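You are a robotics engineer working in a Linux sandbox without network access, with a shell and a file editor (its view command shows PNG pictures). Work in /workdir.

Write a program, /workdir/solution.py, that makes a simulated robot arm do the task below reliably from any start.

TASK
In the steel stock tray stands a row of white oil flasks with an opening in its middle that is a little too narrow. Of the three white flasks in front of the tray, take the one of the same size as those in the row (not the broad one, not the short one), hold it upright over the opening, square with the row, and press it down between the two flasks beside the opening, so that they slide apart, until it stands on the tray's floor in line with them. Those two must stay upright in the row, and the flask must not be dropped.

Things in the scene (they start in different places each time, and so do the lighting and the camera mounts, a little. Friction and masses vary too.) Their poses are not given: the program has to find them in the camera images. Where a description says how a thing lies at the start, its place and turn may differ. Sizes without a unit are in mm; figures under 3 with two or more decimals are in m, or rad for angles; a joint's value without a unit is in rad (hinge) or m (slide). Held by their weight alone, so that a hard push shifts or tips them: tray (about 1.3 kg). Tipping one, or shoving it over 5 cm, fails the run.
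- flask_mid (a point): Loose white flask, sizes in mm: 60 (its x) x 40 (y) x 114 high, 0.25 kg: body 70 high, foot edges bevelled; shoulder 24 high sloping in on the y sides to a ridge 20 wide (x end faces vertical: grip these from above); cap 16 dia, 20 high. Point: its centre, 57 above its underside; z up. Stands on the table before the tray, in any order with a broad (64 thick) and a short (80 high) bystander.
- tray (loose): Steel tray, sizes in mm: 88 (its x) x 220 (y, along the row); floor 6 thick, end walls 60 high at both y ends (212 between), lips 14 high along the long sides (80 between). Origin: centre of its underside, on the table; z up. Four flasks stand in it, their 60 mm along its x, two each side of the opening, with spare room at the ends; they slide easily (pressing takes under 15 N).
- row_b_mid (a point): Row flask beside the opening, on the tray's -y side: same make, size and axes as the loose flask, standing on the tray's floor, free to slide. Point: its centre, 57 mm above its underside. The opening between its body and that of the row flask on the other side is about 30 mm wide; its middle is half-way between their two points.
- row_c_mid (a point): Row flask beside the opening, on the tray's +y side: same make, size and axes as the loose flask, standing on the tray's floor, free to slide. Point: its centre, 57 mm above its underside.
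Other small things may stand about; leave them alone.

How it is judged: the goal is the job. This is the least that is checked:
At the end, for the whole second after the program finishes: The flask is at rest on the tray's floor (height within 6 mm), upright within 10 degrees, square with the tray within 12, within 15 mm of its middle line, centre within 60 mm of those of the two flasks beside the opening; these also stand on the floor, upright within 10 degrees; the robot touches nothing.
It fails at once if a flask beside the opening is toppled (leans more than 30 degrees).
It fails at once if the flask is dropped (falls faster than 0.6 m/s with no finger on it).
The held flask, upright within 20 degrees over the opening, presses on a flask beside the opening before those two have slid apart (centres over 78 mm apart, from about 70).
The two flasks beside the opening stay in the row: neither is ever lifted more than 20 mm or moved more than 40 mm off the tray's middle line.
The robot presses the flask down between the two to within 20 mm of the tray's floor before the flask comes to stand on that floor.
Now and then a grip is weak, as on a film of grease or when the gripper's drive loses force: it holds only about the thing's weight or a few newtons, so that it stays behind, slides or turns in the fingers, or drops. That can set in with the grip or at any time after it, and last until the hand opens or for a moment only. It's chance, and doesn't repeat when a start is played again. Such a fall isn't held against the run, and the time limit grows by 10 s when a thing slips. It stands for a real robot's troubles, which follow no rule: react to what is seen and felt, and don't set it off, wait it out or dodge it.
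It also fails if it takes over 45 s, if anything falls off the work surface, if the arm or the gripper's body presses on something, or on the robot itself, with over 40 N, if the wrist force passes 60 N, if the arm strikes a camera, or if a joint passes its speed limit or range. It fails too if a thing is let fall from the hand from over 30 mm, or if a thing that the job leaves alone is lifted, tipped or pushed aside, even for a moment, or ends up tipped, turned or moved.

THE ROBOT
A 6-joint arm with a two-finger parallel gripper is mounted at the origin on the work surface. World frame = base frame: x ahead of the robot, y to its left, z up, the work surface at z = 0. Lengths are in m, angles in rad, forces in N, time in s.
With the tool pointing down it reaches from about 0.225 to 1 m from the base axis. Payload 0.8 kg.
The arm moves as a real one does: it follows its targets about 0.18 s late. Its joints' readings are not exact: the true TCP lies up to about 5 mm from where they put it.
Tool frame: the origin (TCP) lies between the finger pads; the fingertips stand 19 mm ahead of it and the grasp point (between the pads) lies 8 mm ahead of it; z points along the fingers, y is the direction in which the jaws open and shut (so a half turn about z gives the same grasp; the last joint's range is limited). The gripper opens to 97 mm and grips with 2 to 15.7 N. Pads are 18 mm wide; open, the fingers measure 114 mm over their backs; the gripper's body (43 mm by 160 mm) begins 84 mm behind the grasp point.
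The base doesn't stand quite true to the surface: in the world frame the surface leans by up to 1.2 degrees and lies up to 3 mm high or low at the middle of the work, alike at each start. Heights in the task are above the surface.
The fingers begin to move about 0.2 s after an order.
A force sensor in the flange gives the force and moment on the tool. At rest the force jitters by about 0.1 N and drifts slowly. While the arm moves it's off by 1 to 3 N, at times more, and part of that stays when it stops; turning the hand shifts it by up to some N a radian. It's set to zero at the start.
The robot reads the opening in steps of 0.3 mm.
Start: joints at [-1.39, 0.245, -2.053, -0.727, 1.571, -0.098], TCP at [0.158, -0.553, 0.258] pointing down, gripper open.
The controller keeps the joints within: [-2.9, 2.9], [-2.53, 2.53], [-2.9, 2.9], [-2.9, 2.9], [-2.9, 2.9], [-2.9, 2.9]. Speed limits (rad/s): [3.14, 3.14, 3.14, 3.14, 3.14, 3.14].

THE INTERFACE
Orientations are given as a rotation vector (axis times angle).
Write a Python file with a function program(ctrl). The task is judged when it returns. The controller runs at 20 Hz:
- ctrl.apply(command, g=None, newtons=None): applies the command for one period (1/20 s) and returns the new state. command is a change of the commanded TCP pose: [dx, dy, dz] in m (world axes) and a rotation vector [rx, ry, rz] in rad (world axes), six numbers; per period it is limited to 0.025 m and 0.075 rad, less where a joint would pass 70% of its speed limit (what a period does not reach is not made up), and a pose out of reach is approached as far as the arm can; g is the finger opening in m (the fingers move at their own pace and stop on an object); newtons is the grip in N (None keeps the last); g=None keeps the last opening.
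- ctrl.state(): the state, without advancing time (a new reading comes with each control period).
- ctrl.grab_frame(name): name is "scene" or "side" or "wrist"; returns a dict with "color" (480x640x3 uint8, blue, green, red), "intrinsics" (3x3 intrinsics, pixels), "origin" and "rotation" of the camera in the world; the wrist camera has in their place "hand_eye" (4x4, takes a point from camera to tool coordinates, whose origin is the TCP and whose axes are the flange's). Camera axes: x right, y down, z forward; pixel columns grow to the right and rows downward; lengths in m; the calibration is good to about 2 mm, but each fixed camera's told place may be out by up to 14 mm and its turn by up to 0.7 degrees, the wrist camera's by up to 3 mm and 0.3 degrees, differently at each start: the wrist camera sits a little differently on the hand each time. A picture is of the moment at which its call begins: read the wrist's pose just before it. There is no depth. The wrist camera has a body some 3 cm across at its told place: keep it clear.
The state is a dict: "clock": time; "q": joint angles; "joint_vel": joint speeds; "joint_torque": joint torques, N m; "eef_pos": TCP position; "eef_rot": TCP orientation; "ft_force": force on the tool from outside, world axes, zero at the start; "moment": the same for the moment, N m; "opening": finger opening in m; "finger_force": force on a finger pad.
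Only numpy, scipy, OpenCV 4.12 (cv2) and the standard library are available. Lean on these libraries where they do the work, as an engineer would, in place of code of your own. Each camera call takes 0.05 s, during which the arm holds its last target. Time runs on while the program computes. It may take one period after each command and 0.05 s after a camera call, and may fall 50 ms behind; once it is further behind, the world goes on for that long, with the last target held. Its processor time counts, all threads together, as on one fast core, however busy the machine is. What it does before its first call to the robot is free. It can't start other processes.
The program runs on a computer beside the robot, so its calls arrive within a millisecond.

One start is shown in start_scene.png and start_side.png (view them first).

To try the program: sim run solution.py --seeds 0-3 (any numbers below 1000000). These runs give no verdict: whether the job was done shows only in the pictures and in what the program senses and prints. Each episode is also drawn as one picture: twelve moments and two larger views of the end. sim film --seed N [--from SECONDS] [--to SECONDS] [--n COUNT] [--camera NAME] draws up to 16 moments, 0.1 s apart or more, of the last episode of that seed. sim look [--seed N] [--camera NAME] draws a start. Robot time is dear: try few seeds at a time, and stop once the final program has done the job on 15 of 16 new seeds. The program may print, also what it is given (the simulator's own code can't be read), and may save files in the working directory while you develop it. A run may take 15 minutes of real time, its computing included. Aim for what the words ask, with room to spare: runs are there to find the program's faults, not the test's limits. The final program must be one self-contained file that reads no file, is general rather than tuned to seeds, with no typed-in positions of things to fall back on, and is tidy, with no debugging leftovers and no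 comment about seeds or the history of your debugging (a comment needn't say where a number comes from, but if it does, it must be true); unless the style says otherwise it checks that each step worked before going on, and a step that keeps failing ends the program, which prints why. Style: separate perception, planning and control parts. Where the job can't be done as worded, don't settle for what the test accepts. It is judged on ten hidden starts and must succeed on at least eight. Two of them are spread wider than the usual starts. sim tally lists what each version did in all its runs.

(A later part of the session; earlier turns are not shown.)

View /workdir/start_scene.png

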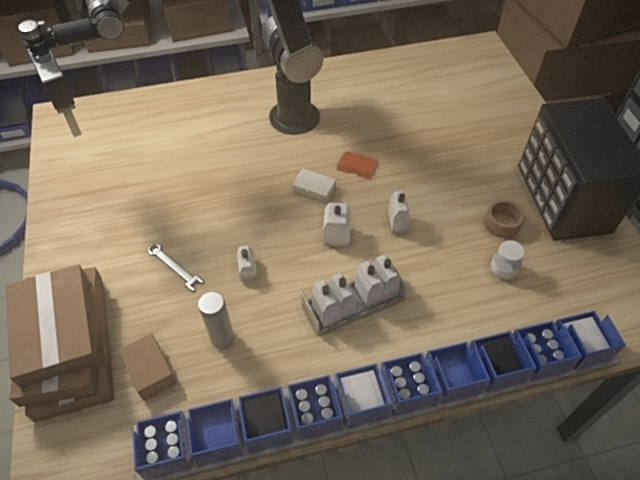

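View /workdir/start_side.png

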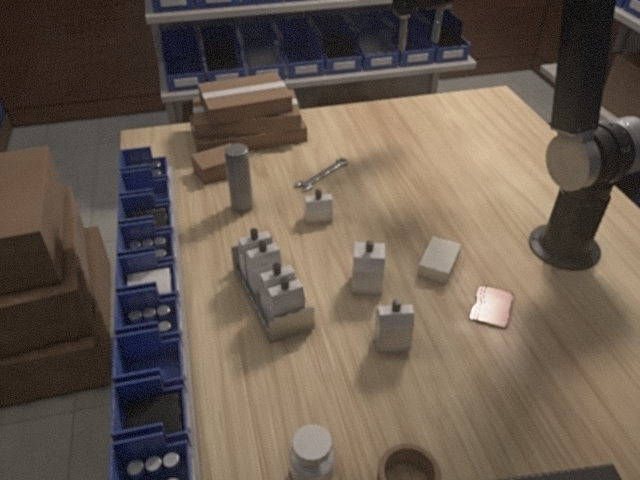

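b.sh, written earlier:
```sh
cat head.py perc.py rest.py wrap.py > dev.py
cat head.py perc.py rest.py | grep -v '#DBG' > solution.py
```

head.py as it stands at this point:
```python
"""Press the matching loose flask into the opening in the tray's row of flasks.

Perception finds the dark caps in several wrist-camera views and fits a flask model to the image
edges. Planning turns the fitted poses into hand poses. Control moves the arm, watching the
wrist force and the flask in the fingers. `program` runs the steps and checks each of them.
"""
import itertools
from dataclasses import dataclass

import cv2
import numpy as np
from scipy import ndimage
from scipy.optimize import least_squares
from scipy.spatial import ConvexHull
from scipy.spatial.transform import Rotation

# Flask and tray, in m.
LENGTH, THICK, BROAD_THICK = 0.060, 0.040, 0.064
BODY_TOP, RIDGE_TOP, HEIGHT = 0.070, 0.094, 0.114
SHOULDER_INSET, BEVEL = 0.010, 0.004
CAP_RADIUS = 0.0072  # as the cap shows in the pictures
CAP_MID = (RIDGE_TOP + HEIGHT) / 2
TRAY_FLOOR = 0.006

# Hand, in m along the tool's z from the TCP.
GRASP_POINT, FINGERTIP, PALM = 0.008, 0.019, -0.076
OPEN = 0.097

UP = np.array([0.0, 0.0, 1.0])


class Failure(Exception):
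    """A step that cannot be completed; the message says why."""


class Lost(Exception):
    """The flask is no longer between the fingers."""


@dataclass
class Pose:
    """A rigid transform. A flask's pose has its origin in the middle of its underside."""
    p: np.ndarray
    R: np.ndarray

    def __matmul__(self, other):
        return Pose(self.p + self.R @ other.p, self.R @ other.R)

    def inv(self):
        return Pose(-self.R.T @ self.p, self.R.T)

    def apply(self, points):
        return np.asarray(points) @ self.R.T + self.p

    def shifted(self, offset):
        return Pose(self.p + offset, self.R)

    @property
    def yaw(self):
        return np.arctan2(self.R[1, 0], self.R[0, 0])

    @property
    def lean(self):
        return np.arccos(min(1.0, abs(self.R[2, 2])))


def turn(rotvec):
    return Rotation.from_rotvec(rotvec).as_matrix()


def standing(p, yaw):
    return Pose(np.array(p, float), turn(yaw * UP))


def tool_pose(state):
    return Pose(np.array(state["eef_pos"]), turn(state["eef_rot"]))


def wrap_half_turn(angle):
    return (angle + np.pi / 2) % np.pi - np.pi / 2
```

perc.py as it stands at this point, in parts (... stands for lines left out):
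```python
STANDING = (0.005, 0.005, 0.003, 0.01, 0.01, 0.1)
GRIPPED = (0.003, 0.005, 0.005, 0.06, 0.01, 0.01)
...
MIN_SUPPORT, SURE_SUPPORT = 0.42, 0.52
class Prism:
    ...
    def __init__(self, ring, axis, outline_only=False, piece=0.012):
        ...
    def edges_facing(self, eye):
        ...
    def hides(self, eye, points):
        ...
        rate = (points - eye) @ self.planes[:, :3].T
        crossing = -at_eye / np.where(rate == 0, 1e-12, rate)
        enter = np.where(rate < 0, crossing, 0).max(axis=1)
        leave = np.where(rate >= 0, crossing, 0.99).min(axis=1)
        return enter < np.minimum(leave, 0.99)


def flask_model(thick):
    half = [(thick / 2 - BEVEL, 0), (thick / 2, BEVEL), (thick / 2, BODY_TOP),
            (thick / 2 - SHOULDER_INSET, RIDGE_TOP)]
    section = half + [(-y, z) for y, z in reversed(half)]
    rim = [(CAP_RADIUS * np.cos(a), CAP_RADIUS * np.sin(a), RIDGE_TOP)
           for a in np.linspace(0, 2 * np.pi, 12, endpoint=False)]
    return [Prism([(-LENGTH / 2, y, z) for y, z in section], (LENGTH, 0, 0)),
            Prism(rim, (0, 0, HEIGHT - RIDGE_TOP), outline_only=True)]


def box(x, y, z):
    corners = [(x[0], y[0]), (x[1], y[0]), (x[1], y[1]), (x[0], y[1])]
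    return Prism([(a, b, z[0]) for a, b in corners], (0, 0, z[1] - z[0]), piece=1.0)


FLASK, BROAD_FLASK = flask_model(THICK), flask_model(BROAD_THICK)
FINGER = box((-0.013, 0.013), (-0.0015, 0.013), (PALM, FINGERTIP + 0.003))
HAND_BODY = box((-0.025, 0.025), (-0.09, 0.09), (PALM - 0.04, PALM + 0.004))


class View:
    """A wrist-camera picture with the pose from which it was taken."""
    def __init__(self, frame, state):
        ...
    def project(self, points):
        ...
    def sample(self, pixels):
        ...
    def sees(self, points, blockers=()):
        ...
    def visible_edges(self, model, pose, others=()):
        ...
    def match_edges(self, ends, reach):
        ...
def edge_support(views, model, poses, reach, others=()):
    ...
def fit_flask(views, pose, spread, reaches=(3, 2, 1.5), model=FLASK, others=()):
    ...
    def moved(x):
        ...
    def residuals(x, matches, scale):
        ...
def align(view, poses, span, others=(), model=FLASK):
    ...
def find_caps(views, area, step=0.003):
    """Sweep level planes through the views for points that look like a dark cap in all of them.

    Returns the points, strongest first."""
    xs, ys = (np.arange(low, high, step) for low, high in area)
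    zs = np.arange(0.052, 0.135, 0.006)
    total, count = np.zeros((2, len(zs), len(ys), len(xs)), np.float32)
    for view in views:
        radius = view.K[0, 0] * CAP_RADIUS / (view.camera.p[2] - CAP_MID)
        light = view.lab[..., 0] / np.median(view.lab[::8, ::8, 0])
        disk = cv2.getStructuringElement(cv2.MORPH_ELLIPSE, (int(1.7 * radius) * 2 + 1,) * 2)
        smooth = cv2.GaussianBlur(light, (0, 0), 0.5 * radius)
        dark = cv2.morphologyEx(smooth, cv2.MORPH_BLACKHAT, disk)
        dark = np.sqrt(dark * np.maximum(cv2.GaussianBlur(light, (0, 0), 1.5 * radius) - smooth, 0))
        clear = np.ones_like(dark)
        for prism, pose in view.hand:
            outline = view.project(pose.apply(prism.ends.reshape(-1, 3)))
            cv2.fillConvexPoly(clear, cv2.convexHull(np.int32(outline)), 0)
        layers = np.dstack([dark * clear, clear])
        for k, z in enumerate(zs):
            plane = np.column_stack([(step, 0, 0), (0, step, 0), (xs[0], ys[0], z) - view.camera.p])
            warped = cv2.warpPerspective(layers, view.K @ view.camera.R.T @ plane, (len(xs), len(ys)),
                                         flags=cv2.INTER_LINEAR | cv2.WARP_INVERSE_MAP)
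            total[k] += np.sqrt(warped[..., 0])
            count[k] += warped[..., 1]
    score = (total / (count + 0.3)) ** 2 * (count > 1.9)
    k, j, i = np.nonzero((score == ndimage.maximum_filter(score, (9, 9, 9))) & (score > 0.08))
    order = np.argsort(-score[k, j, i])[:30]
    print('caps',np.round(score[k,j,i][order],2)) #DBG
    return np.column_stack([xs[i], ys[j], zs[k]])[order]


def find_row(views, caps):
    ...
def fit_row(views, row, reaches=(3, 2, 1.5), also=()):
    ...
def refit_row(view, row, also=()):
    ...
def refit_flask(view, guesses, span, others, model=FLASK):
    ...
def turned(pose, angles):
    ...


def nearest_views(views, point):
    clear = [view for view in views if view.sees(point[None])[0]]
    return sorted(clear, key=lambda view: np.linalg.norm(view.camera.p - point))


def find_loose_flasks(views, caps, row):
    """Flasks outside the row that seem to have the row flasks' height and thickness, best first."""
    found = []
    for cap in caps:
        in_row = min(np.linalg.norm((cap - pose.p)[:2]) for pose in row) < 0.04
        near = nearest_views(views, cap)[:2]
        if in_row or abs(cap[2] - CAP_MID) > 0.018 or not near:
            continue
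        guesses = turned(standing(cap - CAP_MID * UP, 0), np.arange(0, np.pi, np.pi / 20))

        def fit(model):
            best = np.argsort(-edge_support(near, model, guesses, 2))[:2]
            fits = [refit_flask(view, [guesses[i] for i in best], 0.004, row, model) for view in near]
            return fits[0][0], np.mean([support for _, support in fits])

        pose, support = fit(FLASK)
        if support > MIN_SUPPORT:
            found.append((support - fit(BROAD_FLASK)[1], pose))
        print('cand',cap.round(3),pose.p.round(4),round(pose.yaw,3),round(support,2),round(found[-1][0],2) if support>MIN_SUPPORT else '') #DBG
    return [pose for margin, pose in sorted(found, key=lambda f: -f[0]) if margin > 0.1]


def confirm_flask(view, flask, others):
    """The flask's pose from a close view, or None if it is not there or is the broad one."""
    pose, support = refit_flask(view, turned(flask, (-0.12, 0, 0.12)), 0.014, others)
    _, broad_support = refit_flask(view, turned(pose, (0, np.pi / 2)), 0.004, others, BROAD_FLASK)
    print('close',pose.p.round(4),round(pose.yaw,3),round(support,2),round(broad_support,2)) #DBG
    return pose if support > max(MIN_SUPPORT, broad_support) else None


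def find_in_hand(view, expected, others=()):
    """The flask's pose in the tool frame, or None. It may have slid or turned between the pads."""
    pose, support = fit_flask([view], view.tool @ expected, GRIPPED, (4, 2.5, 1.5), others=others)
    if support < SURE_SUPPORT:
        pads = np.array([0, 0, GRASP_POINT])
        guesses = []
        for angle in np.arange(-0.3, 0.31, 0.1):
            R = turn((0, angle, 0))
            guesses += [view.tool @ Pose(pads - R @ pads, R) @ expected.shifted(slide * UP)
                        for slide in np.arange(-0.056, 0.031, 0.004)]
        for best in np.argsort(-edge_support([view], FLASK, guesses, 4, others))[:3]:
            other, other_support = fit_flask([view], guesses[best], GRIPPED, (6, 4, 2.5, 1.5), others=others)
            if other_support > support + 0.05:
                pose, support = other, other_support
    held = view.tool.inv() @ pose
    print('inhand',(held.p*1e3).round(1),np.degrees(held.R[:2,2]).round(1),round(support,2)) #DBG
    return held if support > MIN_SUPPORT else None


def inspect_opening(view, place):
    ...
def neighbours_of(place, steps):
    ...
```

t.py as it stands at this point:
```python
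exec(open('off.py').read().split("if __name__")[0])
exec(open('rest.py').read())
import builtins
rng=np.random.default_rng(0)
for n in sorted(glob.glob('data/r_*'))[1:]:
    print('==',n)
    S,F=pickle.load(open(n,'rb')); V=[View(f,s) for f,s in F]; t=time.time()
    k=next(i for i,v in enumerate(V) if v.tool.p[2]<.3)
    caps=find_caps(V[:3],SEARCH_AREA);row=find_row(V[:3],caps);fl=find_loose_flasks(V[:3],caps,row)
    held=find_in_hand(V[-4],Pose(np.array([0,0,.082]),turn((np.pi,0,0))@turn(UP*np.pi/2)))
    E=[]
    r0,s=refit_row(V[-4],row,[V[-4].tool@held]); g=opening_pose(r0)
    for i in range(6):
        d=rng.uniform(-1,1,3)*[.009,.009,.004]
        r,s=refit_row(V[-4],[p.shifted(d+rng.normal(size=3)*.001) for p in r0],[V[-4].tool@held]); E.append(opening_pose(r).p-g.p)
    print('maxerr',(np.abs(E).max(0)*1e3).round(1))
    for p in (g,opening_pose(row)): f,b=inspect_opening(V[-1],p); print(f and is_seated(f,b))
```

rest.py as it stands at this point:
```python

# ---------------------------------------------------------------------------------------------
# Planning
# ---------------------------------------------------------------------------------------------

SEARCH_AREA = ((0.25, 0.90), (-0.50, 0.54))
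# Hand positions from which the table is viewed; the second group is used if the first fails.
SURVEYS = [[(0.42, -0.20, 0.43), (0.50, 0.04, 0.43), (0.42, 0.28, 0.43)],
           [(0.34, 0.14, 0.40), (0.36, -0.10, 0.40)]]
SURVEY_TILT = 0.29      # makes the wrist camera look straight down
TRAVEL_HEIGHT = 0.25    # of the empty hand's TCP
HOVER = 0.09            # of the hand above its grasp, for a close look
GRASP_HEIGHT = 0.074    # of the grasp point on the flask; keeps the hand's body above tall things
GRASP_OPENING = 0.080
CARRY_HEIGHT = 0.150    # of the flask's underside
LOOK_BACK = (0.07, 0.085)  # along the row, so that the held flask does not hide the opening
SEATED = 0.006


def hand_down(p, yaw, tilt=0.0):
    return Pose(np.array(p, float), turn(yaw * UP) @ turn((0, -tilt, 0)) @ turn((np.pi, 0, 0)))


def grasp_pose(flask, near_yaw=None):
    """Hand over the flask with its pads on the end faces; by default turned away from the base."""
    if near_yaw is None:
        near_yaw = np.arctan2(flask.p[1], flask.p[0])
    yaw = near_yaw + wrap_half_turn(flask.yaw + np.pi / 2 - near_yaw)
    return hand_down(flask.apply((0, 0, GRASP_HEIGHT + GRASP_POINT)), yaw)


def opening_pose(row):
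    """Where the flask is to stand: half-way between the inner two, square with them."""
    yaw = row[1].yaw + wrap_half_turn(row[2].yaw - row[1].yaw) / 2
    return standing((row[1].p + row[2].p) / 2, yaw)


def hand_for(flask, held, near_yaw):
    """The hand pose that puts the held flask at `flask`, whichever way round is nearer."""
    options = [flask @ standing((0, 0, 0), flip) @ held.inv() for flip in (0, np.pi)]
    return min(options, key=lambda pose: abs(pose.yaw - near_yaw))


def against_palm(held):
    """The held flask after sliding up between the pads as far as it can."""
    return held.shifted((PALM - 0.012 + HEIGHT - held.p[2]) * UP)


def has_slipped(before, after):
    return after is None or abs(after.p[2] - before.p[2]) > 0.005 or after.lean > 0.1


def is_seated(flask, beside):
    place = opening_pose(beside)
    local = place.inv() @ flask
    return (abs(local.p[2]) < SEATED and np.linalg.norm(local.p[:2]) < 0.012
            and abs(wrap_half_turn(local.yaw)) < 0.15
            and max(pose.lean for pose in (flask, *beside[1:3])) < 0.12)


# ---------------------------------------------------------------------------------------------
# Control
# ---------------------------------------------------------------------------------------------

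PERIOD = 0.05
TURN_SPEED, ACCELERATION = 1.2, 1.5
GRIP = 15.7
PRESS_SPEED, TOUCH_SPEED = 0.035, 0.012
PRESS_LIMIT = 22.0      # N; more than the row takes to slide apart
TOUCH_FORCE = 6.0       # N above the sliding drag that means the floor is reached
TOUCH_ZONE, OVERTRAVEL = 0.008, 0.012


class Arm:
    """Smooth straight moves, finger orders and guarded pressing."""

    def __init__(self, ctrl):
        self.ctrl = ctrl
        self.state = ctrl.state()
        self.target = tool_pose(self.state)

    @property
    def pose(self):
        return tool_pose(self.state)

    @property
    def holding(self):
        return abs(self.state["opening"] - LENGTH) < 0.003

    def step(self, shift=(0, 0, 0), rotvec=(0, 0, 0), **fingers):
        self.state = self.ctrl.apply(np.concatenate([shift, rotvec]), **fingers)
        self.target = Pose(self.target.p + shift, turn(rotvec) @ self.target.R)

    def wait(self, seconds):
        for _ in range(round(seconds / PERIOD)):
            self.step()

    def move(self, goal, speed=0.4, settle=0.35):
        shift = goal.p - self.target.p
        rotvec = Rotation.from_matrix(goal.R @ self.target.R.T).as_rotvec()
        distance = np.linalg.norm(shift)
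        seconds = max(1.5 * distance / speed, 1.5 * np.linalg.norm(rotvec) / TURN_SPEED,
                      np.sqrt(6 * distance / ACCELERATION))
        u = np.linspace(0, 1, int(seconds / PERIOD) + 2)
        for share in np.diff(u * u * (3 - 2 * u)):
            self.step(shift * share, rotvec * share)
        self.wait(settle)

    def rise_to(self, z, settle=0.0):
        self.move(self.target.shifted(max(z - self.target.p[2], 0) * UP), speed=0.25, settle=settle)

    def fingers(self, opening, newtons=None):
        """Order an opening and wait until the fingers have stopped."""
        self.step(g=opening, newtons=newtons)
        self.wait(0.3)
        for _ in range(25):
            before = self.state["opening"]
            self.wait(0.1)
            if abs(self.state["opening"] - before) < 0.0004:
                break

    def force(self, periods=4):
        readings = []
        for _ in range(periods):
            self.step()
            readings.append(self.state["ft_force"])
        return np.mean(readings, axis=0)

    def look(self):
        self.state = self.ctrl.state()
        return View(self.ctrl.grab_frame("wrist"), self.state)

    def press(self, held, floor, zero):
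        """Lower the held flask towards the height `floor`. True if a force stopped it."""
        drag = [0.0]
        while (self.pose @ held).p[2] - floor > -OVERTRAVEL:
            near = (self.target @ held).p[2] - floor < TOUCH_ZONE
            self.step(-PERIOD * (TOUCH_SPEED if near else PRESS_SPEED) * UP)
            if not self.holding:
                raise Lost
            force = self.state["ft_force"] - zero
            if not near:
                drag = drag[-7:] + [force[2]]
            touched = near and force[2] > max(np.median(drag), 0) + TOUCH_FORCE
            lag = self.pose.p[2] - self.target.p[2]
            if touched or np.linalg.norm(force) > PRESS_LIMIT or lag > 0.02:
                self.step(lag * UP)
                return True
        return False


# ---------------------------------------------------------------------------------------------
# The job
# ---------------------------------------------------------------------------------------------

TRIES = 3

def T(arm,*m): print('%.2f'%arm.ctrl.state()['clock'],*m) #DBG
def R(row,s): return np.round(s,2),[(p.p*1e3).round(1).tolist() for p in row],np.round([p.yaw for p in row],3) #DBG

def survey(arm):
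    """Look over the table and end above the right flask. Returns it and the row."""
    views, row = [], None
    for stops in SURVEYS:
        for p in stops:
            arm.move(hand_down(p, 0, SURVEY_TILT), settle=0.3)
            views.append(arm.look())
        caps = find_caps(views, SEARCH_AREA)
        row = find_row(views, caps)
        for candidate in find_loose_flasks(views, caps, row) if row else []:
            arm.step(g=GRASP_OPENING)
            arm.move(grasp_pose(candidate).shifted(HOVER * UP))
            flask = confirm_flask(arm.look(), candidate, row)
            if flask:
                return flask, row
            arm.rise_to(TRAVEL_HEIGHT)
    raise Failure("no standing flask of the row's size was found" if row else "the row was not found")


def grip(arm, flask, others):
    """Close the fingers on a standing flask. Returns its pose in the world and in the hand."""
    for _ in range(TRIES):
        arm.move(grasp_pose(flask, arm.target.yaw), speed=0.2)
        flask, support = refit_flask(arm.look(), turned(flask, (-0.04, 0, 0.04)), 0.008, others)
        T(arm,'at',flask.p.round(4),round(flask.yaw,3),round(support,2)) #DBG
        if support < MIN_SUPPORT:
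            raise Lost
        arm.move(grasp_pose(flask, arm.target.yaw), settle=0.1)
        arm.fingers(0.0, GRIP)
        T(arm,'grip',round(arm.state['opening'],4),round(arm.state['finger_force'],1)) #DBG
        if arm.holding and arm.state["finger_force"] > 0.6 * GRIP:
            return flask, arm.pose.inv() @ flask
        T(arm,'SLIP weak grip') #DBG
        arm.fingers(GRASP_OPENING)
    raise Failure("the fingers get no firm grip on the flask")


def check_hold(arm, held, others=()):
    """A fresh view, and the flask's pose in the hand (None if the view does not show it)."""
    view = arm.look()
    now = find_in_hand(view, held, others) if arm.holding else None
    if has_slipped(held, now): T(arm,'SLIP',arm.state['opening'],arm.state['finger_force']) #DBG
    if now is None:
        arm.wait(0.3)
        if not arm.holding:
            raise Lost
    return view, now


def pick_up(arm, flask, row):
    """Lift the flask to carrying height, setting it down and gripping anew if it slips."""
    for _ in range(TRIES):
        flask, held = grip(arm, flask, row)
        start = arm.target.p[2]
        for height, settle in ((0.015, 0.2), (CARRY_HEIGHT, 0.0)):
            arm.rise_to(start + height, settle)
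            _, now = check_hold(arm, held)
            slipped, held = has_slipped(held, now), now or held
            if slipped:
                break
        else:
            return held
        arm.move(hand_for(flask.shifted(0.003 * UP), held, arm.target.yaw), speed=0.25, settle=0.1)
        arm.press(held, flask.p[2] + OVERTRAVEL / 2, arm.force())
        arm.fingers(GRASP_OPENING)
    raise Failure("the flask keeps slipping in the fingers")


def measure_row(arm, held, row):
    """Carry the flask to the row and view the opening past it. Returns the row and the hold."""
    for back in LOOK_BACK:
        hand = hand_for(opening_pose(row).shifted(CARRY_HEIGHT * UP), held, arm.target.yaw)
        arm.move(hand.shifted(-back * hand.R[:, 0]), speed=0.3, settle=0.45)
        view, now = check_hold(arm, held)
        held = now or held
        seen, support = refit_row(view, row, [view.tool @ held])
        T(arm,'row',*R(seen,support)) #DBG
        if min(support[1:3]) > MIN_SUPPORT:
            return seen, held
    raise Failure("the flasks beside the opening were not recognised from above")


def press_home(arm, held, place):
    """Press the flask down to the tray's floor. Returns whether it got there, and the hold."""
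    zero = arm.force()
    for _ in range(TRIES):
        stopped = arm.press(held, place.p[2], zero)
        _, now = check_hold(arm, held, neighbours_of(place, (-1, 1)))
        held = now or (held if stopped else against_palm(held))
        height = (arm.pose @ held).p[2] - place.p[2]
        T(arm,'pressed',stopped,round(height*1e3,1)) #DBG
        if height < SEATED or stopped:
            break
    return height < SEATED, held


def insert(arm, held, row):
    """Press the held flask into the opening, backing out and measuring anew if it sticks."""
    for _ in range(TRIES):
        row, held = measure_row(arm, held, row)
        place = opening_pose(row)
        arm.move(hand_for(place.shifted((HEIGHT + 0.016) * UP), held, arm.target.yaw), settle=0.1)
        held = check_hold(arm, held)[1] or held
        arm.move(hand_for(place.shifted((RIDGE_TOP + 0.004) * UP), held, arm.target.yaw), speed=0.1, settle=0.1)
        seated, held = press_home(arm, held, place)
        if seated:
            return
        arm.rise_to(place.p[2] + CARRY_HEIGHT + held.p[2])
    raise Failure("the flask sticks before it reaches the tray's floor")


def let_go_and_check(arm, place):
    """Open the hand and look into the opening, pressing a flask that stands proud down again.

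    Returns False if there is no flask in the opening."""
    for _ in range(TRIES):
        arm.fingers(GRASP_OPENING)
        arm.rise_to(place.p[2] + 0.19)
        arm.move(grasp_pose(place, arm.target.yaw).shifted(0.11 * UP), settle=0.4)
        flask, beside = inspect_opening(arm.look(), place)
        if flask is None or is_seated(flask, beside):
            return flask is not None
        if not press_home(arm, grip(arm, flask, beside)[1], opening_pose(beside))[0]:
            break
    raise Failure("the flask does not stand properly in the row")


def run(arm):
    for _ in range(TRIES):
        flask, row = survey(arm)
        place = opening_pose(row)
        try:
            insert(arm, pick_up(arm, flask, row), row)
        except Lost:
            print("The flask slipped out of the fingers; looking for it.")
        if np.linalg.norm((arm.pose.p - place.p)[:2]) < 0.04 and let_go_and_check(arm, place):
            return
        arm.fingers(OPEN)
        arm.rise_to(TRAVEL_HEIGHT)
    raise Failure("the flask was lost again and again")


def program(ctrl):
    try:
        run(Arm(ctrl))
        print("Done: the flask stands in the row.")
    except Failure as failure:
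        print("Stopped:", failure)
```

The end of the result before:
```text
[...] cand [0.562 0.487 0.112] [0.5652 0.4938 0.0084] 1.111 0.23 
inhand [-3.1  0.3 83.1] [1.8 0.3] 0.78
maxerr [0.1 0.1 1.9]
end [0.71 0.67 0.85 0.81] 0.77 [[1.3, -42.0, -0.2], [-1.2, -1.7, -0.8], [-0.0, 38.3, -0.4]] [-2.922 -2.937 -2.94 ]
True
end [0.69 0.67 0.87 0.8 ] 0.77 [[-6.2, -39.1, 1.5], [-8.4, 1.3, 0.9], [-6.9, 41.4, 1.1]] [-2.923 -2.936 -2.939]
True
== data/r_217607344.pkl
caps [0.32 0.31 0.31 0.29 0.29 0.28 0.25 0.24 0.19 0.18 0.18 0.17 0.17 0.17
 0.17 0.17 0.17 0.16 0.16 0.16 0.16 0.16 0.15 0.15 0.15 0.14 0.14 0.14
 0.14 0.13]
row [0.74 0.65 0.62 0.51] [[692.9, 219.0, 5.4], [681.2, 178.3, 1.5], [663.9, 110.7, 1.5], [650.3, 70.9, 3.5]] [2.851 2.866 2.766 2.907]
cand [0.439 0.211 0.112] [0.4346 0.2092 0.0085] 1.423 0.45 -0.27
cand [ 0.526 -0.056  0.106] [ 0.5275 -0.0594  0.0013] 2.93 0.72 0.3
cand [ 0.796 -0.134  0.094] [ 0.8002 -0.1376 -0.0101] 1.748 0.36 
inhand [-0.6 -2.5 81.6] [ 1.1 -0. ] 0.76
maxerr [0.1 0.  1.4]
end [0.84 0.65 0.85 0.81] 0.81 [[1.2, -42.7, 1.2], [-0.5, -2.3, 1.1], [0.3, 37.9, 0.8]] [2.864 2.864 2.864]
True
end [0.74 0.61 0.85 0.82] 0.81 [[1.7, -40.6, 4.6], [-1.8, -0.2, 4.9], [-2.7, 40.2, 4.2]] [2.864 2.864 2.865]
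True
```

```bash
cd /workdir; python3 - <<'E'
s=open('head.py').read()
s=s.replace("BODY_TOP, RIDGE_TOP, HEIGHT = 0.070, 0.094, 0.114\n","BODY_TOP, RIDGE_TOP, HEIGHT = 0.070, 0.094, 0.114\nSHORT_BY = HEIGHT - 0.080\n")
open('head.py','w').write(s)
s=open('perc.py').read()
s=s.replace("    print('caps',np.round(score[k,j,i][order],2)) #DBG\n","")
s=s.replace('''def flask_model(thick):
    half = [(thick / 2 - BEVEL, 0), (thick / 2, BEVEL), (thick / 2, BODY_TOP),''','''def flask_model(thick, foot=0.0):
    """Body and cap. A shorter flask is modelled with its foot raised, so that its top is alike."""
    half = [(thick / 2 - BEVEL, foot), (thick / 2, foot + BEVEL), (thick / 2, BODY_TOP),''')
s=s.replace("FLASK, BROAD_FLASK = flask_model(THICK), flask_model(BROAD_THICK)","FLASK, BROAD_FLASK, SHORT_FLASK = flask_model(THICK), flask_model(BROAD_THICK), flask_model(THICK, SHORT_BY)")
a=s.index("def find_loose_flasks"); b=s.index("def find_in_hand")
s=s[:a]+'''def rival_support(view, pose, row):
    """How well the broad or the short flask would explain what the view shows at `pose`."""
    guesses = turned(pose, np.arange(0, np.pi, np.pi / 20))
    best = np.argsort(-edge_support([view], BROAD_FLASK, guesses, 2))[:2]
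    broad = refit_flask(view, [guesses[i] for i in best], 0.004, row, BROAD_FLASK)[1]
    sight = pose.apply(CAP_MID * UP) - view.camera.p
    sink = row[1].p[2] - TRAY_FLOOR - SHORT_BY - pose.p[2]
    short = refit_flask(view, [pose.shifted(sight * sink / sight[2])], 0.004, row, SHORT_FLASK)[1]
    print('   rivals',round(broad,2),round(short,2)) #DBG
    return max(broad, short)


def find_loose_flasks(views, caps, row):
    """Flasks outside the row that seem to have the row flasks' height and thickness, best first."""
    found = []
    for cap in caps:
        in_row = min(np.linalg.norm((cap - pose.p)[:2]) for pose in row) < 0.05
        near = nearest_views(views, cap)[:2]
        if in_row or abs(cap[2] - CAP_MID) > 0.015 or not near:
            continue
        guesses = turned(standing(cap - CAP_MID * UP, 0), np.arange(0, np.pi, np.pi / 20))
        best = np.argsort(-edge_support(near, FLASK, guesses, 2))[:3]
        fits = [refit_flask(view, [guesses[i] for i in best], 0.004, row) for view in near]
        support = np.mean([support for _, support in fits])
        if support > MIN_SUPPORT:
            rival = np.mean([rival_support(view, pose, row) for view, (pose, _) in zip(near, fits)])
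            print('cand',cap.round(3),fits[0][0].p.round(4),round(fits[0][0].yaw,3),round(support,2),round(rival,2)) #DBG
            found.append((2 * support - rival, fits[0][0]))
    return [pose for rank, pose in sorted(found, key=lambda f: -f[0]) if rank > MIN_SUPPORT]


def confirm_flask(view, flask, row):
    """The flask's pose from a close view, or None if it is not there or is of another size."""
    pose, support = refit_flask(view, turned(flask, (-0.16, -0.08, 0, 0.08, 0.16)), 0.014, row)
    print('close',pose.p.round(4),round(pose.yaw,3),round(support,2)) #DBG
    return pose if support > max(SURE_SUPPORT, rival_support(view, pose, row)) else None


'''+s[b:]
open('perc.py','w').write(s)
E
cat > t.py <<'E'
exec(open('off.py').read().split("if __name__")[0])
exec(open('rest.py').read())
for n in sorted(glob.glob('data/r_*')):
    print('==',n)
    S,F=pickle.load(open(n,'rb')); V=[View(f,s) for f,s in F]; t=time.time()
    k=next(i for i,v in enumerate(V) if v.tool.p[2]<.3)
    caps=find_caps(V[:3],SEARCH_AREA);row=find_row(V[:3],caps);fl=find_loose_flasks(V[:3],caps,row); print('n',len(fl),round(time.time()-t,2))
    if fl: confirm_flask(V[k],fl[0],row)
    for c in caps[:10]:
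        if abs(c[2]-.07)<.02 and c[0]<.6 and abs(c[1])<.4 and min(np.linalg.norm((c-p.p)[:2]) for p in row)>.07:
            v=nearest_views(V[:3],c)[0]; G=turned(standing(c-CAP_MID*UP,0),np.arange(0,np.pi,np.pi/20))
            p,s=refit_flask(v,G,.004,row,SHORT_FLASK); print('SHORT',p.p.round(3),round(s,2))
            for w in [v]+([V[k]] if V[k].sees(c[None])[0] else []):
                sight=c-w.camera.p; print(' as normal',confirm_flask(w,p.shifted(sight*.02/sight[2]),row) is not None)
E
python3 t.py | grep -v '^row'
```

```text
== data/r_217046849.pkl
   rivals 0.42 0.62
   rivals 0.45 0.61
cand [0.442 0.067 0.106] [0.439  0.0678 0.0006] 1.741 0.71 0.61
n 1 1.51
close [ 0.4387  0.0627 -0.0007] 1.755 0.77
   rivals 0.46 0.37
SHORT [ 0.42   0.222 -0.029] 0.7
close [ 0.4225  0.2251 -0.0105] 2.953 0.55
   rivals 0.34 0.64
 as normal False
close [ 0.4344  0.2037 -0.0067] 2.918 0.34
   rivals 0.26 0.49
 as normal False
== data/r_217049450.pkl
   rivals 0.73 0.44
   rivals 0.71 0.48
cand [0.448 0.037 0.112] [0.4456 0.0369 0.0076] 0.096 0.51 0.72
   rivals 0.39 0.64
   rivals 0.51 0.56
cand [0.52  0.334 0.094] [ 0.5174  0.3332 -0.0093] 0.359 0.74 0.6
n 1 1.16
close [ 0.5189  0.3262 -0.0061] 0.331 0.6
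   rivals 0.38 0.24
SHORT [ 0.479 -0.181 -0.034] 0.65
close [ 0.4779 -0.1814 -0.0147] 2.667 0.59
   rivals 0.41 0.64
 as normal False
== data/r_217234098.pkl
   rivals 0.79 0.53
   rivals 0.84 0.58
cand [0.436 0.232 0.106] [0.4327 0.2326 0.0021] 0.385 0.68 0.81
   rivals 0.55 0.77
   rivals 0.51 0.56
cand [0.526 0.028 0.106] [0.526  0.0287 0.0013] 2.487 0.76 0.67
n 2 1.35
close [ 5.263e-01  2.540e-02 -2.000e-04] 2.501 0.75
   rivals 0.49 0.47
SHORT [ 0.428 -0.184 -0.034] 0.84
close [ 0.4287 -0.1842 -0.0153] 2.646 0.82
   rivals 0.55 0.82
 as normal False
== data/r_217234913.pkl
   rivals 0.71 0.6
   rivals 0.77 0.43
cand [0.442 0.055 0.106] [0.4393 0.0541 0.0014] 0.718 0.53 0.74
   rivals 0.42 0.49
   rivals 0.36 0.56
cand [ 0.424 -0.044  0.106] [ 0.4247 -0.0439  0.001 ] 2.556 0.68 0.53
n 1 1.15
close [ 0.4218 -0.0479 -0.0014] 2.55 0.71
   rivals 0.42 0.33
SHORT [ 0.463  0.191 -0.035] 0.66
close [ 0.4638  0.1948 -0.0158] 3.094 0.54
   rivals 0.37 0.66
 as normal False
== data/r_217235439.pkl
   rivals 0.77 0.44
   rivals 0.45 0.5
cand [0.457 0.139 0.1  ] [ 0.4526  0.1385 -0.0039] 2.993 0.56 0.63
   rivals 0.39 0.68
   rivals 0.43 0.64
cand [0.502 0.013 0.106] [0.5022 0.0154 0.0006] 1.455 0.69 0.66
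n 2 1.2
close [ 5.021e-01  1.470e-02 -1.000e-04] 1.442 0.69
   rivals 0.34 0.41
SHORT [ 0.426 -0.159 -0.04 ] 0.79
close [ 0.4262 -0.1587 -0.0212] 0.615 0.74
   rivals 0.56 0.78
 as normal False
close [ 0.4279 -0.153  -0.022 ] 0.591 0.36
   rivals 0.25 0.59
 as normal False
== data/r_217240416.pkl
   rivals 0.8 0.34
   rivals 0.84 0.43
cand [ 0.466 -0.221  0.112] [ 0.4657 -0.2198  0.0092] 2.126 0.51 0.82
   rivals 0.39 0.68
   rivals 0.49 0.59
cand [0.409 0.22  0.106] [0.4045 0.2226 0.0018] 0.797 0.7 0.63
n 1 1.53
close [ 0.4025  0.2192 -0.0016] 0.81 0.76
   rivals 0.41 0.34
SHORT [ 0.45   0.052 -0.029] 0.72
close [ 0.4534  0.0513 -0.0108] 2.782 0.61
   rivals 0.36 0.71
 as normal False
close [ 0.4488  0.0584 -0.01  ] 2.648 0.23
   rivals 0.23 0.53
 as normal False
== data/r_217264897.pkl
   rivals 0.41 0.58
   rivals 0.48 0.51
cand [ 0.511 -0.248  0.112] [ 0.5125 -0.2486  0.0067] 2.569 0.71 0.55
n 1 1.17
close [ 0.513  -0.2518  0.0032] 2.57 0.74
   rivals 0.49 0.29
SHORT [ 0.439 -0.022 -0.035] 0.69
close [ 0.4425 -0.0182 -0.0158] 2.768 0.62
   rivals 0.37 0.68
 as normal False
close [ 0.4524 -0.0333 -0.0148] 2.742 0.32
   rivals 0.28 0.73
 as normal False
== data/r_217265830.pkl
   rivals 0.68 0.48
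   rivals 0.76 0.43
cand [0.49  0.007 0.106] [0.4877 0.0065 0.0011] 0.238 0.52 0.72
   rivals 0.52 0.58
   rivals 0.46 0.69
cand [ 0.535 -0.32   0.118] [ 0.5358 -0.318   0.0126] 1.616 0.73 0.63
n 1 1.73
close [ 0.5391 -0.3231  0.0067] 1.633 0.65
   rivals 0.35 0.31
SHORT [ 0.459  0.209 -0.023] 0.69
close [ 0.4588  0.2127 -0.0051] 3.029 0.64
   rivals 0.42 0.7
 as normal False
== data/r_217546444.pkl
   rivals 0.65 0.51
   rivals 0.67 0.54
cand [0.445 0.208 0.112] [0.4402 0.2078 0.0079] -0.095 0.53 0.66
   rivals 0.5 0.63
   rivals 0.4 0.52
cand [ 0.493 -0.143  0.1  ] [ 0.497  -0.1435 -0.0037] 0.251 0.75 0.58
   rivals 0.38 0.25
   rivals 0.41 0.57
cand [ 0.487 -0.122  0.118] [ 0.4939 -0.1236  0.0137] 3.08 0.47 0.48
n 2 1.89
close [ 0.4968 -0.1446 -0.0021] 0.225 0.64
   rivals 0.43 0.32
SHORT [ 0.473  0.025 -0.029] 0.75
close [ 0.4732  0.0259 -0.0109] -0.208 0.58
   rivals 0.39 0.75
 as normal False
== data/r_217551785.pkl
   rivals 0.72 0.55
   rivals 0.72 0.43
cand [ 0.475 -0.293  0.094] [ 0.4764 -0.2941 -0.0098] 0.467 0.5 0.72
   rivals 0.43 0.52
   rivals 0.44 0.69
cand [0.421 0.076 0.106] [0.4196 0.0752 0.0014] 0.887 0.66 0.6
n 1 1.71
close [4.174e-01 7.510e-02 3.000e-04] 0.886 0.74
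   rivals 0.43 0.36
SHORT [ 0.383 -0.006 -0.035] 0.69
close [ 0.3882 -0.0036 -0.0161] 2.666 0.6
   rivals 0.51 0.69
 as normal False
close [ 3.923e-01 -3.000e-04 -1.400e-02] 2.553 0.36
   rivals 0.39 0.7
 as normal False
== data/r_217555390.pkl
   rivals 0.64 0.5
   rivals 0.7 0.44
cand [0.472 0.04  0.106] [0.4709 0.0418 0.0019] -0.032 0.5 0.67
   rivals 0.36 0.46
   rivals 0.47 0.54
cand [0.481 0.196 0.106] [0.4765 0.1968 0.0013] 1.115 0.55 0.5
n 1 1.45
close [ 0.4759  0.1955 -0.0009] 1.113 0.66
   rivals 0.33 0.27
SHORT [ 0.403 -0.181 -0.034] 0.71
close [ 0.4035 -0.1812 -0.0156] 2.911 0.61
   rivals 0.47 0.72
 as normal False
== data/r_217555685.pkl
   rivals 0.72 0.51
   rivals 0.82 0.48
cand [ 0.4   -0.017  0.106] [ 0.3981 -0.0207  0.0011] 0.241 0.58 0.77
n 0 1.03
SHORT [ 0.463  0.201 -0.034] 0.79
close [ 0.4643  0.2043 -0.0156] 2.709 0.77
   rivals 0.51 0.78
 as normal False
== data/r_217584527.pkl
   rivals 0.79 0.53
   rivals 0.51 0.4
cand [ 0.478 -0.146  0.1  ] [ 0.4836 -0.147  -0.0039] 0.403 0.57 0.65
   rivals 0.37 0.5
   rivals 0.44 0.59
cand [0.487 0.148 0.106] [0.4872 0.1504 0.001 ] 1.144 0.58 0.54
n 2 1.41
close [0.4875 0.1449 0.    ] 1.088 0.63
   rivals 0.33 0.3
SHORT [ 0.395  0.229 -0.017] 0.68
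close [0.3981 0.2303 0.0009] 0.409 0.59
   rivals 0.37 0.7
 as normal False
== data/r_217591807.pkl
   rivals 0.67 0.51
   rivals 0.57 0.5
cand [0.439 0.172 0.106] [0.4354 0.1745 0.0018] 0.101 0.59 0.62
   rivals 0.39 0.4
   rivals 0.46 0.47
cand [ 0.445 -0.074  0.106] [ 0.4488 -0.0752  0.0018] 2.422 0.63 0.43
n 2 1.64
close [ 0.4466 -0.0772  0.0026] 2.394 0.69
   rivals 0.43 0.25
SHORT [ 0.427 -0.16  -0.033] 0.78
close [ 0.4272 -0.1603 -0.0146] 0.002 0.74
   rivals 0.51 0.77
 as normal False
close [ 0.4283 -0.1524 -0.0168] 0.03 0.3
   rivals 0.34 0.54
 as normal False
== data/r_217602565.pkl
   rivals 0.81 0.53
   rivals 0.73 0.44
cand [ 0.478 -0.188  0.112] [ 0.4798 -0.1891  0.0083] 0.569 0.64 0.77
   rivals 0.34 0.55
   rivals 0.5 0.7
cand [0.364 0.274 0.112] [0.3633 0.2731 0.0064] 2.22 0.68 0.63
n 2 1.21
close [0.3634 0.2698 0.0014] 2.223 0.64
   rivals 0.39 0.29
SHORT [ 0.432 -0.006 -0.029] 0.76
close [ 0.435  -0.0042 -0.0112] 0.392 0.63
   rivals 0.37 0.76
 as normal False
== data/r_217607344.pkl
   rivals 0.75 0.42
   rivals 0.61 0.38
cand [0.439 0.211 0.112] [0.4346 0.2092 0.0085] 1.423 0.45 0.68
   rivals 0.41 0.53
   rivals 0.44 0.53
cand [ 0.526 -0.056  0.106] [ 0.5275 -0.0594  0.0013] 2.93 0.72 0.53
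n 1 1.2
close [ 0.5276 -0.0654  0.0015] 2.927 0.74
   rivals 0.4 0.25
SHORT [ 0.471  0.009 -0.034] 0.74
close [ 0.4729  0.01   -0.0155] 0.383 0.65
   rivals 0.44 0.72
 as normal False
close [ 0.4753  0.0051 -0.0194] 0.372 0.49
   rivals 0.27 0.7
 as normal False
```

```bash
cd /workdir; python3 - <<'E'
s=open('rest.py').read()
s=s.replace('''        return abs(self.state["opening"] - LENGTH) < 0.003
''','''        """While the fingers are ordered shut: whether the flask still keeps them apart."""
        return self.state["opening"] > LENGTH - 0.004
''')
s=s.replace('if arm.holding and arm.state["finger_force"]','if abs(arm.state["opening"] - LENGTH) < 0.003 and arm.state["finger_force"]')
s=s.replace('''    for stops in SURVEYS:
''','''    for stops in SURVEYS:
        arm.step(g=SURVEY_OPENING)
''')
s=s.replace("TRAVEL_HEIGHT =","SURVEY_OPENING = 0.004  # nearly shut, the fingers hide least of the table\nTRAVEL_HEIGHT =",1)
s=s.replace("        if seated:\n            return\n","        if seated:\n            return place\n")
s=s.replace("            insert(arm, pick_up","            place = insert(arm, pick_up")
s=s.replace('''        arm.move(grasp_pose(place, arm.target.yaw).shifted(0.11 * UP), settle=0.4)
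''','''        above = grasp_pose(place, arm.target.yaw).shifted(0.14 * UP)
        arm.move(above.shifted(-0.04 * above.R[:, 0]), settle=0.4)
''').replace('''        arm.rise_to(place.p[2] + 0.19)
''','''        arm.rise_to(place.p[2] + 0.222)
''')
s=s.replace('''        if not press_home(arm, grip''','''        arm.move(above, settle=0.0)
        if not press_home(arm, grip''')
s=s.replace("        arm.fingers(OPEN)\n","        arm.fingers(GRASP_OPENING)\n")
open('rest.py','w').write(s)
s=open('head.py').read().replace("OPEN = 0.097\n","");open('head.py','w').write(s)
E
sh b.sh; sim run dev.py --seeds 16-27 | grep -v -e rivals -e drawn -e printed -e '^    row' 
```

```text
seed 16: ran (23.3 s, 1.35 s of it while the program computed)
  peaks (forces smoothed over 0.04 s; joint_speed as a share of its limit): {'wrist_N': 9.33, 'joint_speed': 0.48}
    cand [0.445 0.223 0.118] [0.4415 0.2235 0.0133] 2.919 0.43 0.68
    cand [ 0.508 -0.29   0.106] [ 0.5097 -0.295   0.0014] 1.012 0.64 0.53
    close [ 0.5104 -0.2947  0.002 ] 1.074 0.69
    10.05 at [ 0.5106 -0.2948  0.0033] 1.045 0.69
    10.80 grip 0.06 15.6
    inhand [-1.8 -0.8 81.9] [1.1 0.2] 0.75
    inhand [-2.1 -0.6 81.6] [1.5 0.1] 0.72
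    inhand [-0.  -0.1 81.1] [ 0.5 -0.2] 0.67
    14.53 row [0.27 0.65 0.77 0.7 ] [[569.1, 53.3, 8.1], [563.5, 14.2, 7.8], [559.6, -56.7, 7.7], [553.6, -97.2, 8.0]] [3.086 3.069 3.034 3.044]
    inhand [-1.1 -0.  80.3] [ 1.5 -0.3] 0.69
    inhand [-1.9  0.  80.8] [ 1.8 -0.3] 0.68
    19.48 pressed True 0.5
    end [0.83 0.81 0.73 0.71] 0.74 [[0.5, -39.6, -0.2], [-0.2, 0.3, 2.3], [-1.8, 39.7, -0.0]] [3.053 3.051 3.05 ]
    Done: the flask stands in the row.
    data/r_217886464.pkl
seed 17: ran (23.15 s, 1.5 s of it while the program computed)
  peaks (forces smoothed over 0.04 s; joint_speed as a share of its limit): {'wrist_N': 9.37, 'joint_speed': 0.35}
    cand [ 0.454 -0.188  0.112] [ 0.4558 -0.1875  0.0083] 2.755 0.6 0.76
    cand [0.415 0.265 0.106] [0.4111 0.2666 0.0015] 2.221 0.7 0.67
    close [ 0.412   0.265  -0.0005] 2.194 0.68
    8.76 at [0.4125 0.2654 0.0009] 2.184 0.71
    9.51 grip 0.06 15.7
    inhand [-0.9  1.  81.8] [ 1.2 -0.6] 0.7
    inhand [-1.4  0.7 81.8] [ 1.5 -0.5] 0.75
    inhand [-0.6 -0.4 81.4] [1.2 0.1] 0.72
    13.62 row [0.59 0.76 0.68 0.77] [[622.4, -101.7, 14.1], [628.5, -59.6, 11.5], [635.2, 8.9, 14.4], [640.3, 49.8, 10.4]] [-0.111 -0.091 -0.099 -0.09 ]
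    inhand [-0.7 -0.4 81.3] [1.3 0.1] 0.77
    inhand [-3.  -0.3 80.8] [2.9 0.1] 0.79
    19.18 pressed True -5.4
    end [0.86 0.5  0.75 0.68] 0.63 [[0.2, -41.0, -0.9], [1.4, 0.9, -3.7], [-0.2, 41.4, -2.3]] [-0.037 -0.081 -0.097]
    Done: the flask stands in the row.
    data/r_217886660.pkl
seed 18: ran (22.25 s, 1.4 s of it while the program computed)
  peaks (forces smoothed over 0.04 s; joint_speed as a share of its limit): {'wrist_N': 9.35, 'joint_speed': 0.33}
    cand [ 0.445 -0.218  0.112] [ 0.4467 -0.2193  0.0081] 2.852 0.64 0.77
    cand [0.559 0.31  0.106] [5.558e-01 3.109e-01 5.000e-04] 2.258 0.69 0.57
    close [ 0.5572  0.309  -0.0007] 2.309 0.67
    8.80 at [ 0.5569  0.3082 -0.0007] 2.307 0.74
    9.55 grip 0.06 15.7
    inhand [-1.8  0.3 81.9] [1.8 0.3] 0.75
    inhand [-2.3  0.2 81.9] [2.1 0.3] 0.82
    inhand [-2.8  1.3 82.5] [ 2.2 -0.2] 0.75
    13.13 row [0.7  0.69 0.63 0.3 ] [[702.2, 149.4, 9.7], [690.4, 110.8, 9.0], [672.4, 43.4, 9.0], [667.0, 1.7, 9.6]] [2.877 2.876 2.891 2.942]
    inhand [-1.5  0.2 82.5] [1.5 0.3] 0.73
    inhand [-2.4  0.2 82.1] [2.1 0.3] 0.78
    18.38 pressed True -2.2
    end [0.71 0.7  0.72 0.84] 0.61 [[-0.1, -41.2, 1.1], [-0.8, -2.0, -0.4], [-0.1, 37.6, -0.7]] [2.875 2.887 2.88 ]
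    Done: the flask stands in the row.
    data/r_217886146.pkl
seed 19: ran (24.12 s, 1.22 s of it while the program computed)
  peaks (forces smoothed over 0.04 s; joint_speed as a share of its limit): {'wrist_N': 10.16, 'joint_speed': 0.28}
    cand [ 0.463 -0.317  0.1  ] [ 0.4633 -0.3209 -0.0036] 0.231 0.7 0.53
    close [ 0.4653 -0.3215  0.0015] 0.238 0.66
    9.97 at [ 0.4656 -0.3225  0.0037] 0.222 0.6
    10.72 grip 0.06 15.6
    inhand [-0.7 -0.9 80.4] [ 0.5 -0.4] 0.68
    inhand [ 0.1 -1.1 80.7] [-0.  -0.3] 0.6
    inhand [-0.1 -1.  81.1] [-0.1 -0.3] 0.66
    15.24 row [0.66 0.72 0.63 0.41] [[496.8, 34.5, 6.3], [508.2, 73.3, 5.8], [525.7, 142.1, 6.3], [537.1, 182.1, 5.0]] [-0.255 -0.284 -0.266 -0.28 ]
    inhand [-1.  -1.1 80.5] [ 0.6 -0.3] 0.73
    inhand [ 0.2 -1.5 80.3] [ 0.  -0.2] 0.8
    20.24 pressed True 0.5
    end [0.7  0.71 0.76 0.82] 0.69 [[1.1, -40.2, 0.3], [0.6, -0.8, 2.4], [0.3, 39.4, -1.3]] [-0.268 -0.283 -0.279]
    Done: the flask stands in the row.
    data/r_217888637.pkl
seed 20: ran (22.35 s, 1.25 s of it while the program computed)
  peaks (forces smoothed over 0.04 s; joint_speed as a share of its limit): {'wrist_N': 9.53, 'joint_speed': 0.43}
    cand [ 0.451 -0.167  0.1  ] [ 0.451  -0.1691 -0.003 ] 2.988 0.55 0.77
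    cand [ 0.463 -0.017  0.106] [ 0.4666 -0.0187  0.0022] 1.804 0.71 0.57
    close [ 0.4635 -0.022   0.0015] 1.813 0.7
    9.03 at [ 0.4636 -0.0226  0.0025] 1.816 0.74
    9.78 grip 0.06 15.7
    inhand [-1.2 -0.2 81.7] [1.7 0.4] 0.74
    inhand [-1.2  0.2 81.3] [1.9 0.1] 0.75
    inhand [-0.6 -0.  81.4] [1.4 0.2] 0.69
    13.45 row [0.74 0.75 0.61 0.38] [[569.2, -15.7, 8.5], [567.3, -56.1, 8.3], [566.6, -126.2, 9.7], [564.2, -167.7, 8.3]] [ 3.14  -3.138 -3.124 -3.134]
    inhand [-0.7 -0.  81.3] [1.5 0.2] 0.71
    inhand [-2.4  0.1 81.1] [2.6 0.1] 0.85
    18.50 pressed True -0.1
    end [0.78 0.73 0.74 0.83] 0.71 [[-0.6, -41.8, 1.0], [-0.8, -1.7, 0.5], [0.3, 38.1, 0.0]] [-3.138 -3.119 -3.123]
    Done: the flask stands in the row.
    data/r_217923062.pkl
seed 21: ran (22.03 s, 1.38 s of it while the program computed)
  peaks (forces smoothed over 0.04 s; joint_speed as a share of its limit): {'wrist_N': 15.22, 'joint_speed': 0.46}
    cand [ 0.415 -0.158  0.1  ] [ 0.4191 -0.1608 -0.0026] -0.162 0.56 0.7
    cand [ 0.538 -0.113  0.112] [ 0.5419 -0.1127  0.0066] 2.501 0.68 0.53
    close [ 0.5411 -0.1119  0.0037] 2.472 0.64
    9.53 at [ 0.5407 -0.1129  0.0024] 2.478 0.65
    10.28 grip 0.06 15.6
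    inhand [-1.2 -0.4 82.6] [0.7 0.5] 0.68
    inhand [-0.7 -0.4 83. ] [0.2 0.5] 0.59
    inhand [-2.3 -0.8 82.3] [1.5 0.6] 0.73
    13.05 row [0.76 0.71 0.71 0.79] [[651.8, -6.8, 5.4], [658.8, 34.3, 6.2], [679.1, 101.7, 6.5], [687.8, 141.7, 5.5]] [-0.239 -0.255 -0.254 -0.252]
    inhand [-2.7 -0.9 82.8] [1.5 0.8] 0.7
    inhand [-2.6 -0.8 82.8] [1.7 0.7] 0.58
    18.15 pressed True -0.2
    end [0.86 0.75 0.83 0.77] 0.78 [[-1.0, -40.8, 0.2], [1.8, -0.3, 2.0], [0.9, 39.3, -0.3]] [-0.251 -0.251 -0.252]
    Done: the flask stands in the row.
    data/r_217924838.pkl
seed 22: ran (22.1 s, 1.3 s of it while the program computed)
  peaks (forces smoothed over 0.04 s; joint_speed as a share of its limit): {'wrist_N': 12.39, 'joint_speed': 0.3}
    cand [0.442 0.232 0.1  ] [ 0.4401  0.2323 -0.0046] 0.669 0.7 0.61
    cand [ 0.481 -0.233  0.112] [ 0.4819 -0.2328  0.0074] 0.135 0.53 0.71
    close [ 0.4404  0.2324 -0.0028] 0.634 0.66
    8.82 at [ 0.4402  0.2322 -0.0017] 0.662 0.73
    9.57 grip 0.06 15.7
    inhand [-1.6  1.5 80.8] [ 1.2 -0.7] 0.74
    inhand [-2.8  2.  82.4] [ 1.1 -0.8] 0.7
    inhand [-1.7  1.4 82.3] [ 0.5 -0.5] 0.81
    12.94 row [0.42 0.66 0.74 0.8 ] [[611.1, 24.9, 5.7], [611.9, -16.1, 7.3], [620.9, -85.7, 5.2], [624.3, -126.4, 5.7]] [-3.059 -3.046 -3.062 -3.051]
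    inhand [-0.   1.2 83.9] [-1.1 -0.2] 0.71
    inhand [-3.9  1.1 82.4] [ 1.6 -0.3] 0.81
    18.24 pressed True -1.6
    end [0.87 0.73 0.75 0.81] 0.81 [[1.5, -39.5, -0.5], [-1.5, 0.4, 2.9], [-1.9, 40.0, 0.7]] [-3.061 -3.059 -3.058]
    Done: the flask stands in the row.
    data/r_217925811.pkl
seed 23: ran (22.87 s, 1.22 s of it while the program computed)
  peaks (forces smoothed over 0.04 s; joint_speed as a share of its limit): {'wrist_N': 8.66, 'joint_speed': 0.32}
    cand [0.421 0.196 0.112] [0.4201 0.1952 0.0075] -0.098 0.49 0.66
    cand [ 0.448 -0.218  0.112] [ 0.4501 -0.2183  0.0078] 1.791 0.64 0.53
    close [ 0.4514 -0.2203  0.0056] 1.816 0.64
    9.61 at [ 0.451  -0.2204  0.0054] 1.8 0.66
    10.31 grip 0.06 15.7
    inhand [-1.9  0.2 82. ] [1.4 0.1] 0.71
    inhand [-1.9  0.3 82.2] [1.3 0.1] 0.62
    inhand [-2.9  0.2 82.7] [1.6 0.2] 0.77
    13.93 row [0.47 0.64 0.63 0.72] [[640.8, 212.0, 8.3], [630.2, 168.5, 7.3], [611.4, 100.9, 7.3], [599.0, 62.1, 7.4]] [2.869 2.898 2.903 2.92 ]
    inhand [-2.8  0.1 82.5] [1.6 0.2] 0.74
    inhand [-4.   0.2 82.3] [2.6 0.2] 0.8
    18.98 pressed True 0.4
    end [0.74 0.79 0.8  0.91] 0.76 [[-0.1, -41.3, 0.4], [-1.4, -0.9, -0.8], [0.8, 38.5, -0.3]] [2.904 2.898 2.898]
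    Done: the flask stands in the row.
    data/r_217930057.pkl
seed 24: ran (24.6 s, 1.35 s of it while the program computed)
  peaks (forces smoothed over 0.04 s; joint_speed as a share of its limit): {'wrist_N': 12.95, 'joint_speed': 0.5}
    cand [0.46  0.232 0.1  ] [ 0.4568  0.2309 -0.0047] 0.721 0.43 0.74
    cand [ 0.541 -0.257  0.112] [ 0.543  -0.2563  0.0064] 1.453 0.69 0.62
    close [ 0.5446 -0.2592  0.0018] 1.424 0.74
    10.05 at [ 0.5439 -0.26    0.0011] 1.423 0.68
    10.80 grip 0.06 15.7
    inhand [-2.2 -0.7 84.5] [ 0.5 -0.5] 0.76
    inhand [-2.6 -0.8 84.2] [ 0.9 -0.5] 0.84
    inhand [-2.1 -1.9 82.7] [ 1.2 -0.2] 0.77
    14.55 row [0.74 0.65 0.62 0.61] [[662.2, -0.0, 11.7], [666.4, -39.8, 12.8], [662.7, -110.0, 10.8], [666.6, -153.0, 11.0]] [-3.137  3.134  3.138 -3.098]
    inhand [-2.  -2.  82.6] [ 1.2 -0.1] 0.78
    inhand [-1.8 -2.  76.6] [ 0.7 -0.3] 0.75
    20.65 SLIP 0.060039999999999996 15.701558534055948
    20.65 pressed False -6.3
    end [0.78 0.38 0.74 0.8 ] 0.69 [[-2.3, -32.3, 1.0], [-1.0, -0.3, -3.7], [0.0, 39.3, -2.9]] [-3.09   3.131  3.127]
    Done: the flask stands in the row.
    data/r_217984981.pkl
seed 25: ran (23.38 s, 2.18 s of it while the program computed)
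  peaks (forces smoothed over 0.04 s; joint_speed as a share of its limit): {'wrist_N': 7.96, 'joint_speed': 0.52}
    cand [ 0.427 -0.011  0.106] [ 0.4313 -0.0132  0.0016] 2.759 0.49 0.75
    cand [0.535 0.124 0.1  ] [ 0.5344  0.1244 -0.0044] 1.601 0.69 0.6
    close [ 0.5331  0.1199 -0.0023] 1.592 0.75
    9.82 at [ 5.331e-01  1.194e-01 -3.000e-04] 1.59 0.73
    10.57 grip 0.06 15.7
    inhand [-1.2 -1.2 80.3] [ 1.4 -0.3] 0.75
    inhand [-1.7 -0.2 81.4] [ 1.2 -0.7] 0.72
    inhand [-1.5 -1.7 80.8] [1.2 0. ] 0.76
    14.32 row [0.81 0.79 0.76 0.35] [[653.7, -74.4, 8.0], [649.7, -116.1, 8.2], [645.7, -185.2, 9.1], [642.1, -225.4, 7.4]] [3.056 3.06  3.063 3.065]
    inhand [-1.4 -2.  81. ] [1.1 0.2] 0.82
    inhand [-3.  -1.9 80.8] [2.1 0.2] 0.84
    19.52 pressed True -1.8
    end [0.29 0.82 0.78 0.88] 0.79 [[1.5, -42.1, 0.5], [-1.1, -2.0, 0.4], [-0.8, 37.7, 0.3]] [3.062 3.061 3.064]
    Done: the flask stands in the row.
    data/r_217970835.pkl
seed 26: ran (23.07 s, 2.62 s of it while the program computed)
  peaks (forces smoothed over 0.04 s; joint_speed as a share of its limit): {'wrist_N': 9.07, 'joint_speed': 0.5}
    cand [ 0.451 -0.182  0.1  ] [ 0.4532 -0.1812 -0.003 ] 2.541 0.56 0.79
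    cand [0.481 0.187 0.106] [0.4758 0.1876 0.0009] 2.016 0.69 0.63
    close [ 0.4771  0.1835 -0.0011] 2.009 0.74
    9.81 at [4.775e-01 1.830e-01 1.000e-04] 2.011 0.73
    10.56 grip 0.06 15.7
    inhand [-0.8 -0.3 81.5] [1.7 0. ] 0.73
    inhand [-3.2 -0.5 86.3] [3.7 0.1] 0.76
    inhand [-3.2 -0.7 85.1] [4.3 0.1] 0.69
    14.37 row [0.77 0.67 0.66 0.22] [[628.3, 110.5, 6.5], [632.7, 69.2, 5.6], [640.6, -0.0, 5.7], [650.7, -41.6, 5.2]] [-3.024 -3.033 -3.032 -2.985]
    inhand [-2.7 -0.8 85.5] [3.8 0.2] 0.71
    inhand [ 0.2 -0.7 86.6] [2.  0.2] 0.65
    19.27 pressed True 0.8
    end [0.76 0.73 0.66 0.79] 0.6 [[0.6, -41.2, 0.7], [-1.1, -1.4, 0.1], [-0.5, 38.5, 0.3]] [-3.033 -3.029 -3.034]
    Done: the flask stands in the row.
    data/r_217979086.pkl
seed 27: ran (23.57 s, 2.33 s of it while the program computed)
  peaks (forces smoothed over 0.04 s; joint_speed as a share of its limit): {'wrist_N': 8.13, 'joint_speed': 0.39}
    cand [ 0.553 -0.098  0.112] [ 0.5561 -0.0971  0.0063] 0.606 0.69 0.58
    cand [ 0.454 -0.017  0.1  ] [ 0.4583 -0.016  -0.0034] 0.503 0.53 0.71
    close [ 0.5522 -0.0965  0.0017] 0.616 0.7
    10.54 at [ 5.514e-01 -9.660e-02  3.000e-04] 0.615 0.72
    11.29 grip 0.06 15.7
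    inhand [-1.8  2.8 82.7] [ 1.  -0.7] 0.75
    inhand [-2.2  2.4 83.3] [ 0.9 -0.4] 0.62
    inhand [-2.   2.4 83. ] [ 1.  -0.4] 0.64
    14.70 row [0.47 0.72 0.84 0.85] [[662.7, 166.6, 4.4], [656.8, 126.8, 4.9], [650.2, 56.0, 5.0], [647.3, 15.9, 4.4]] [3.033 3.033 3.03  3.033]
    inhand [-0.9  2.6 82.7] [ 0.5 -0.5] 0.71
    inhand [-2.2  2.6 82.9] [ 1.1 -0.6] 0.75
    19.80 pressed True -0.8
    end [0.85 0.76 0.82 0.79] 0.78 [[0.0, -39.8, -1.4], [-0.7, 0.3, -1.4], [-0.8, 40.1, -0.6]] [3.022 3.032 3.032]
    Done: the flask stands in the row.
    data/r_217986513.pkl
12 run
```

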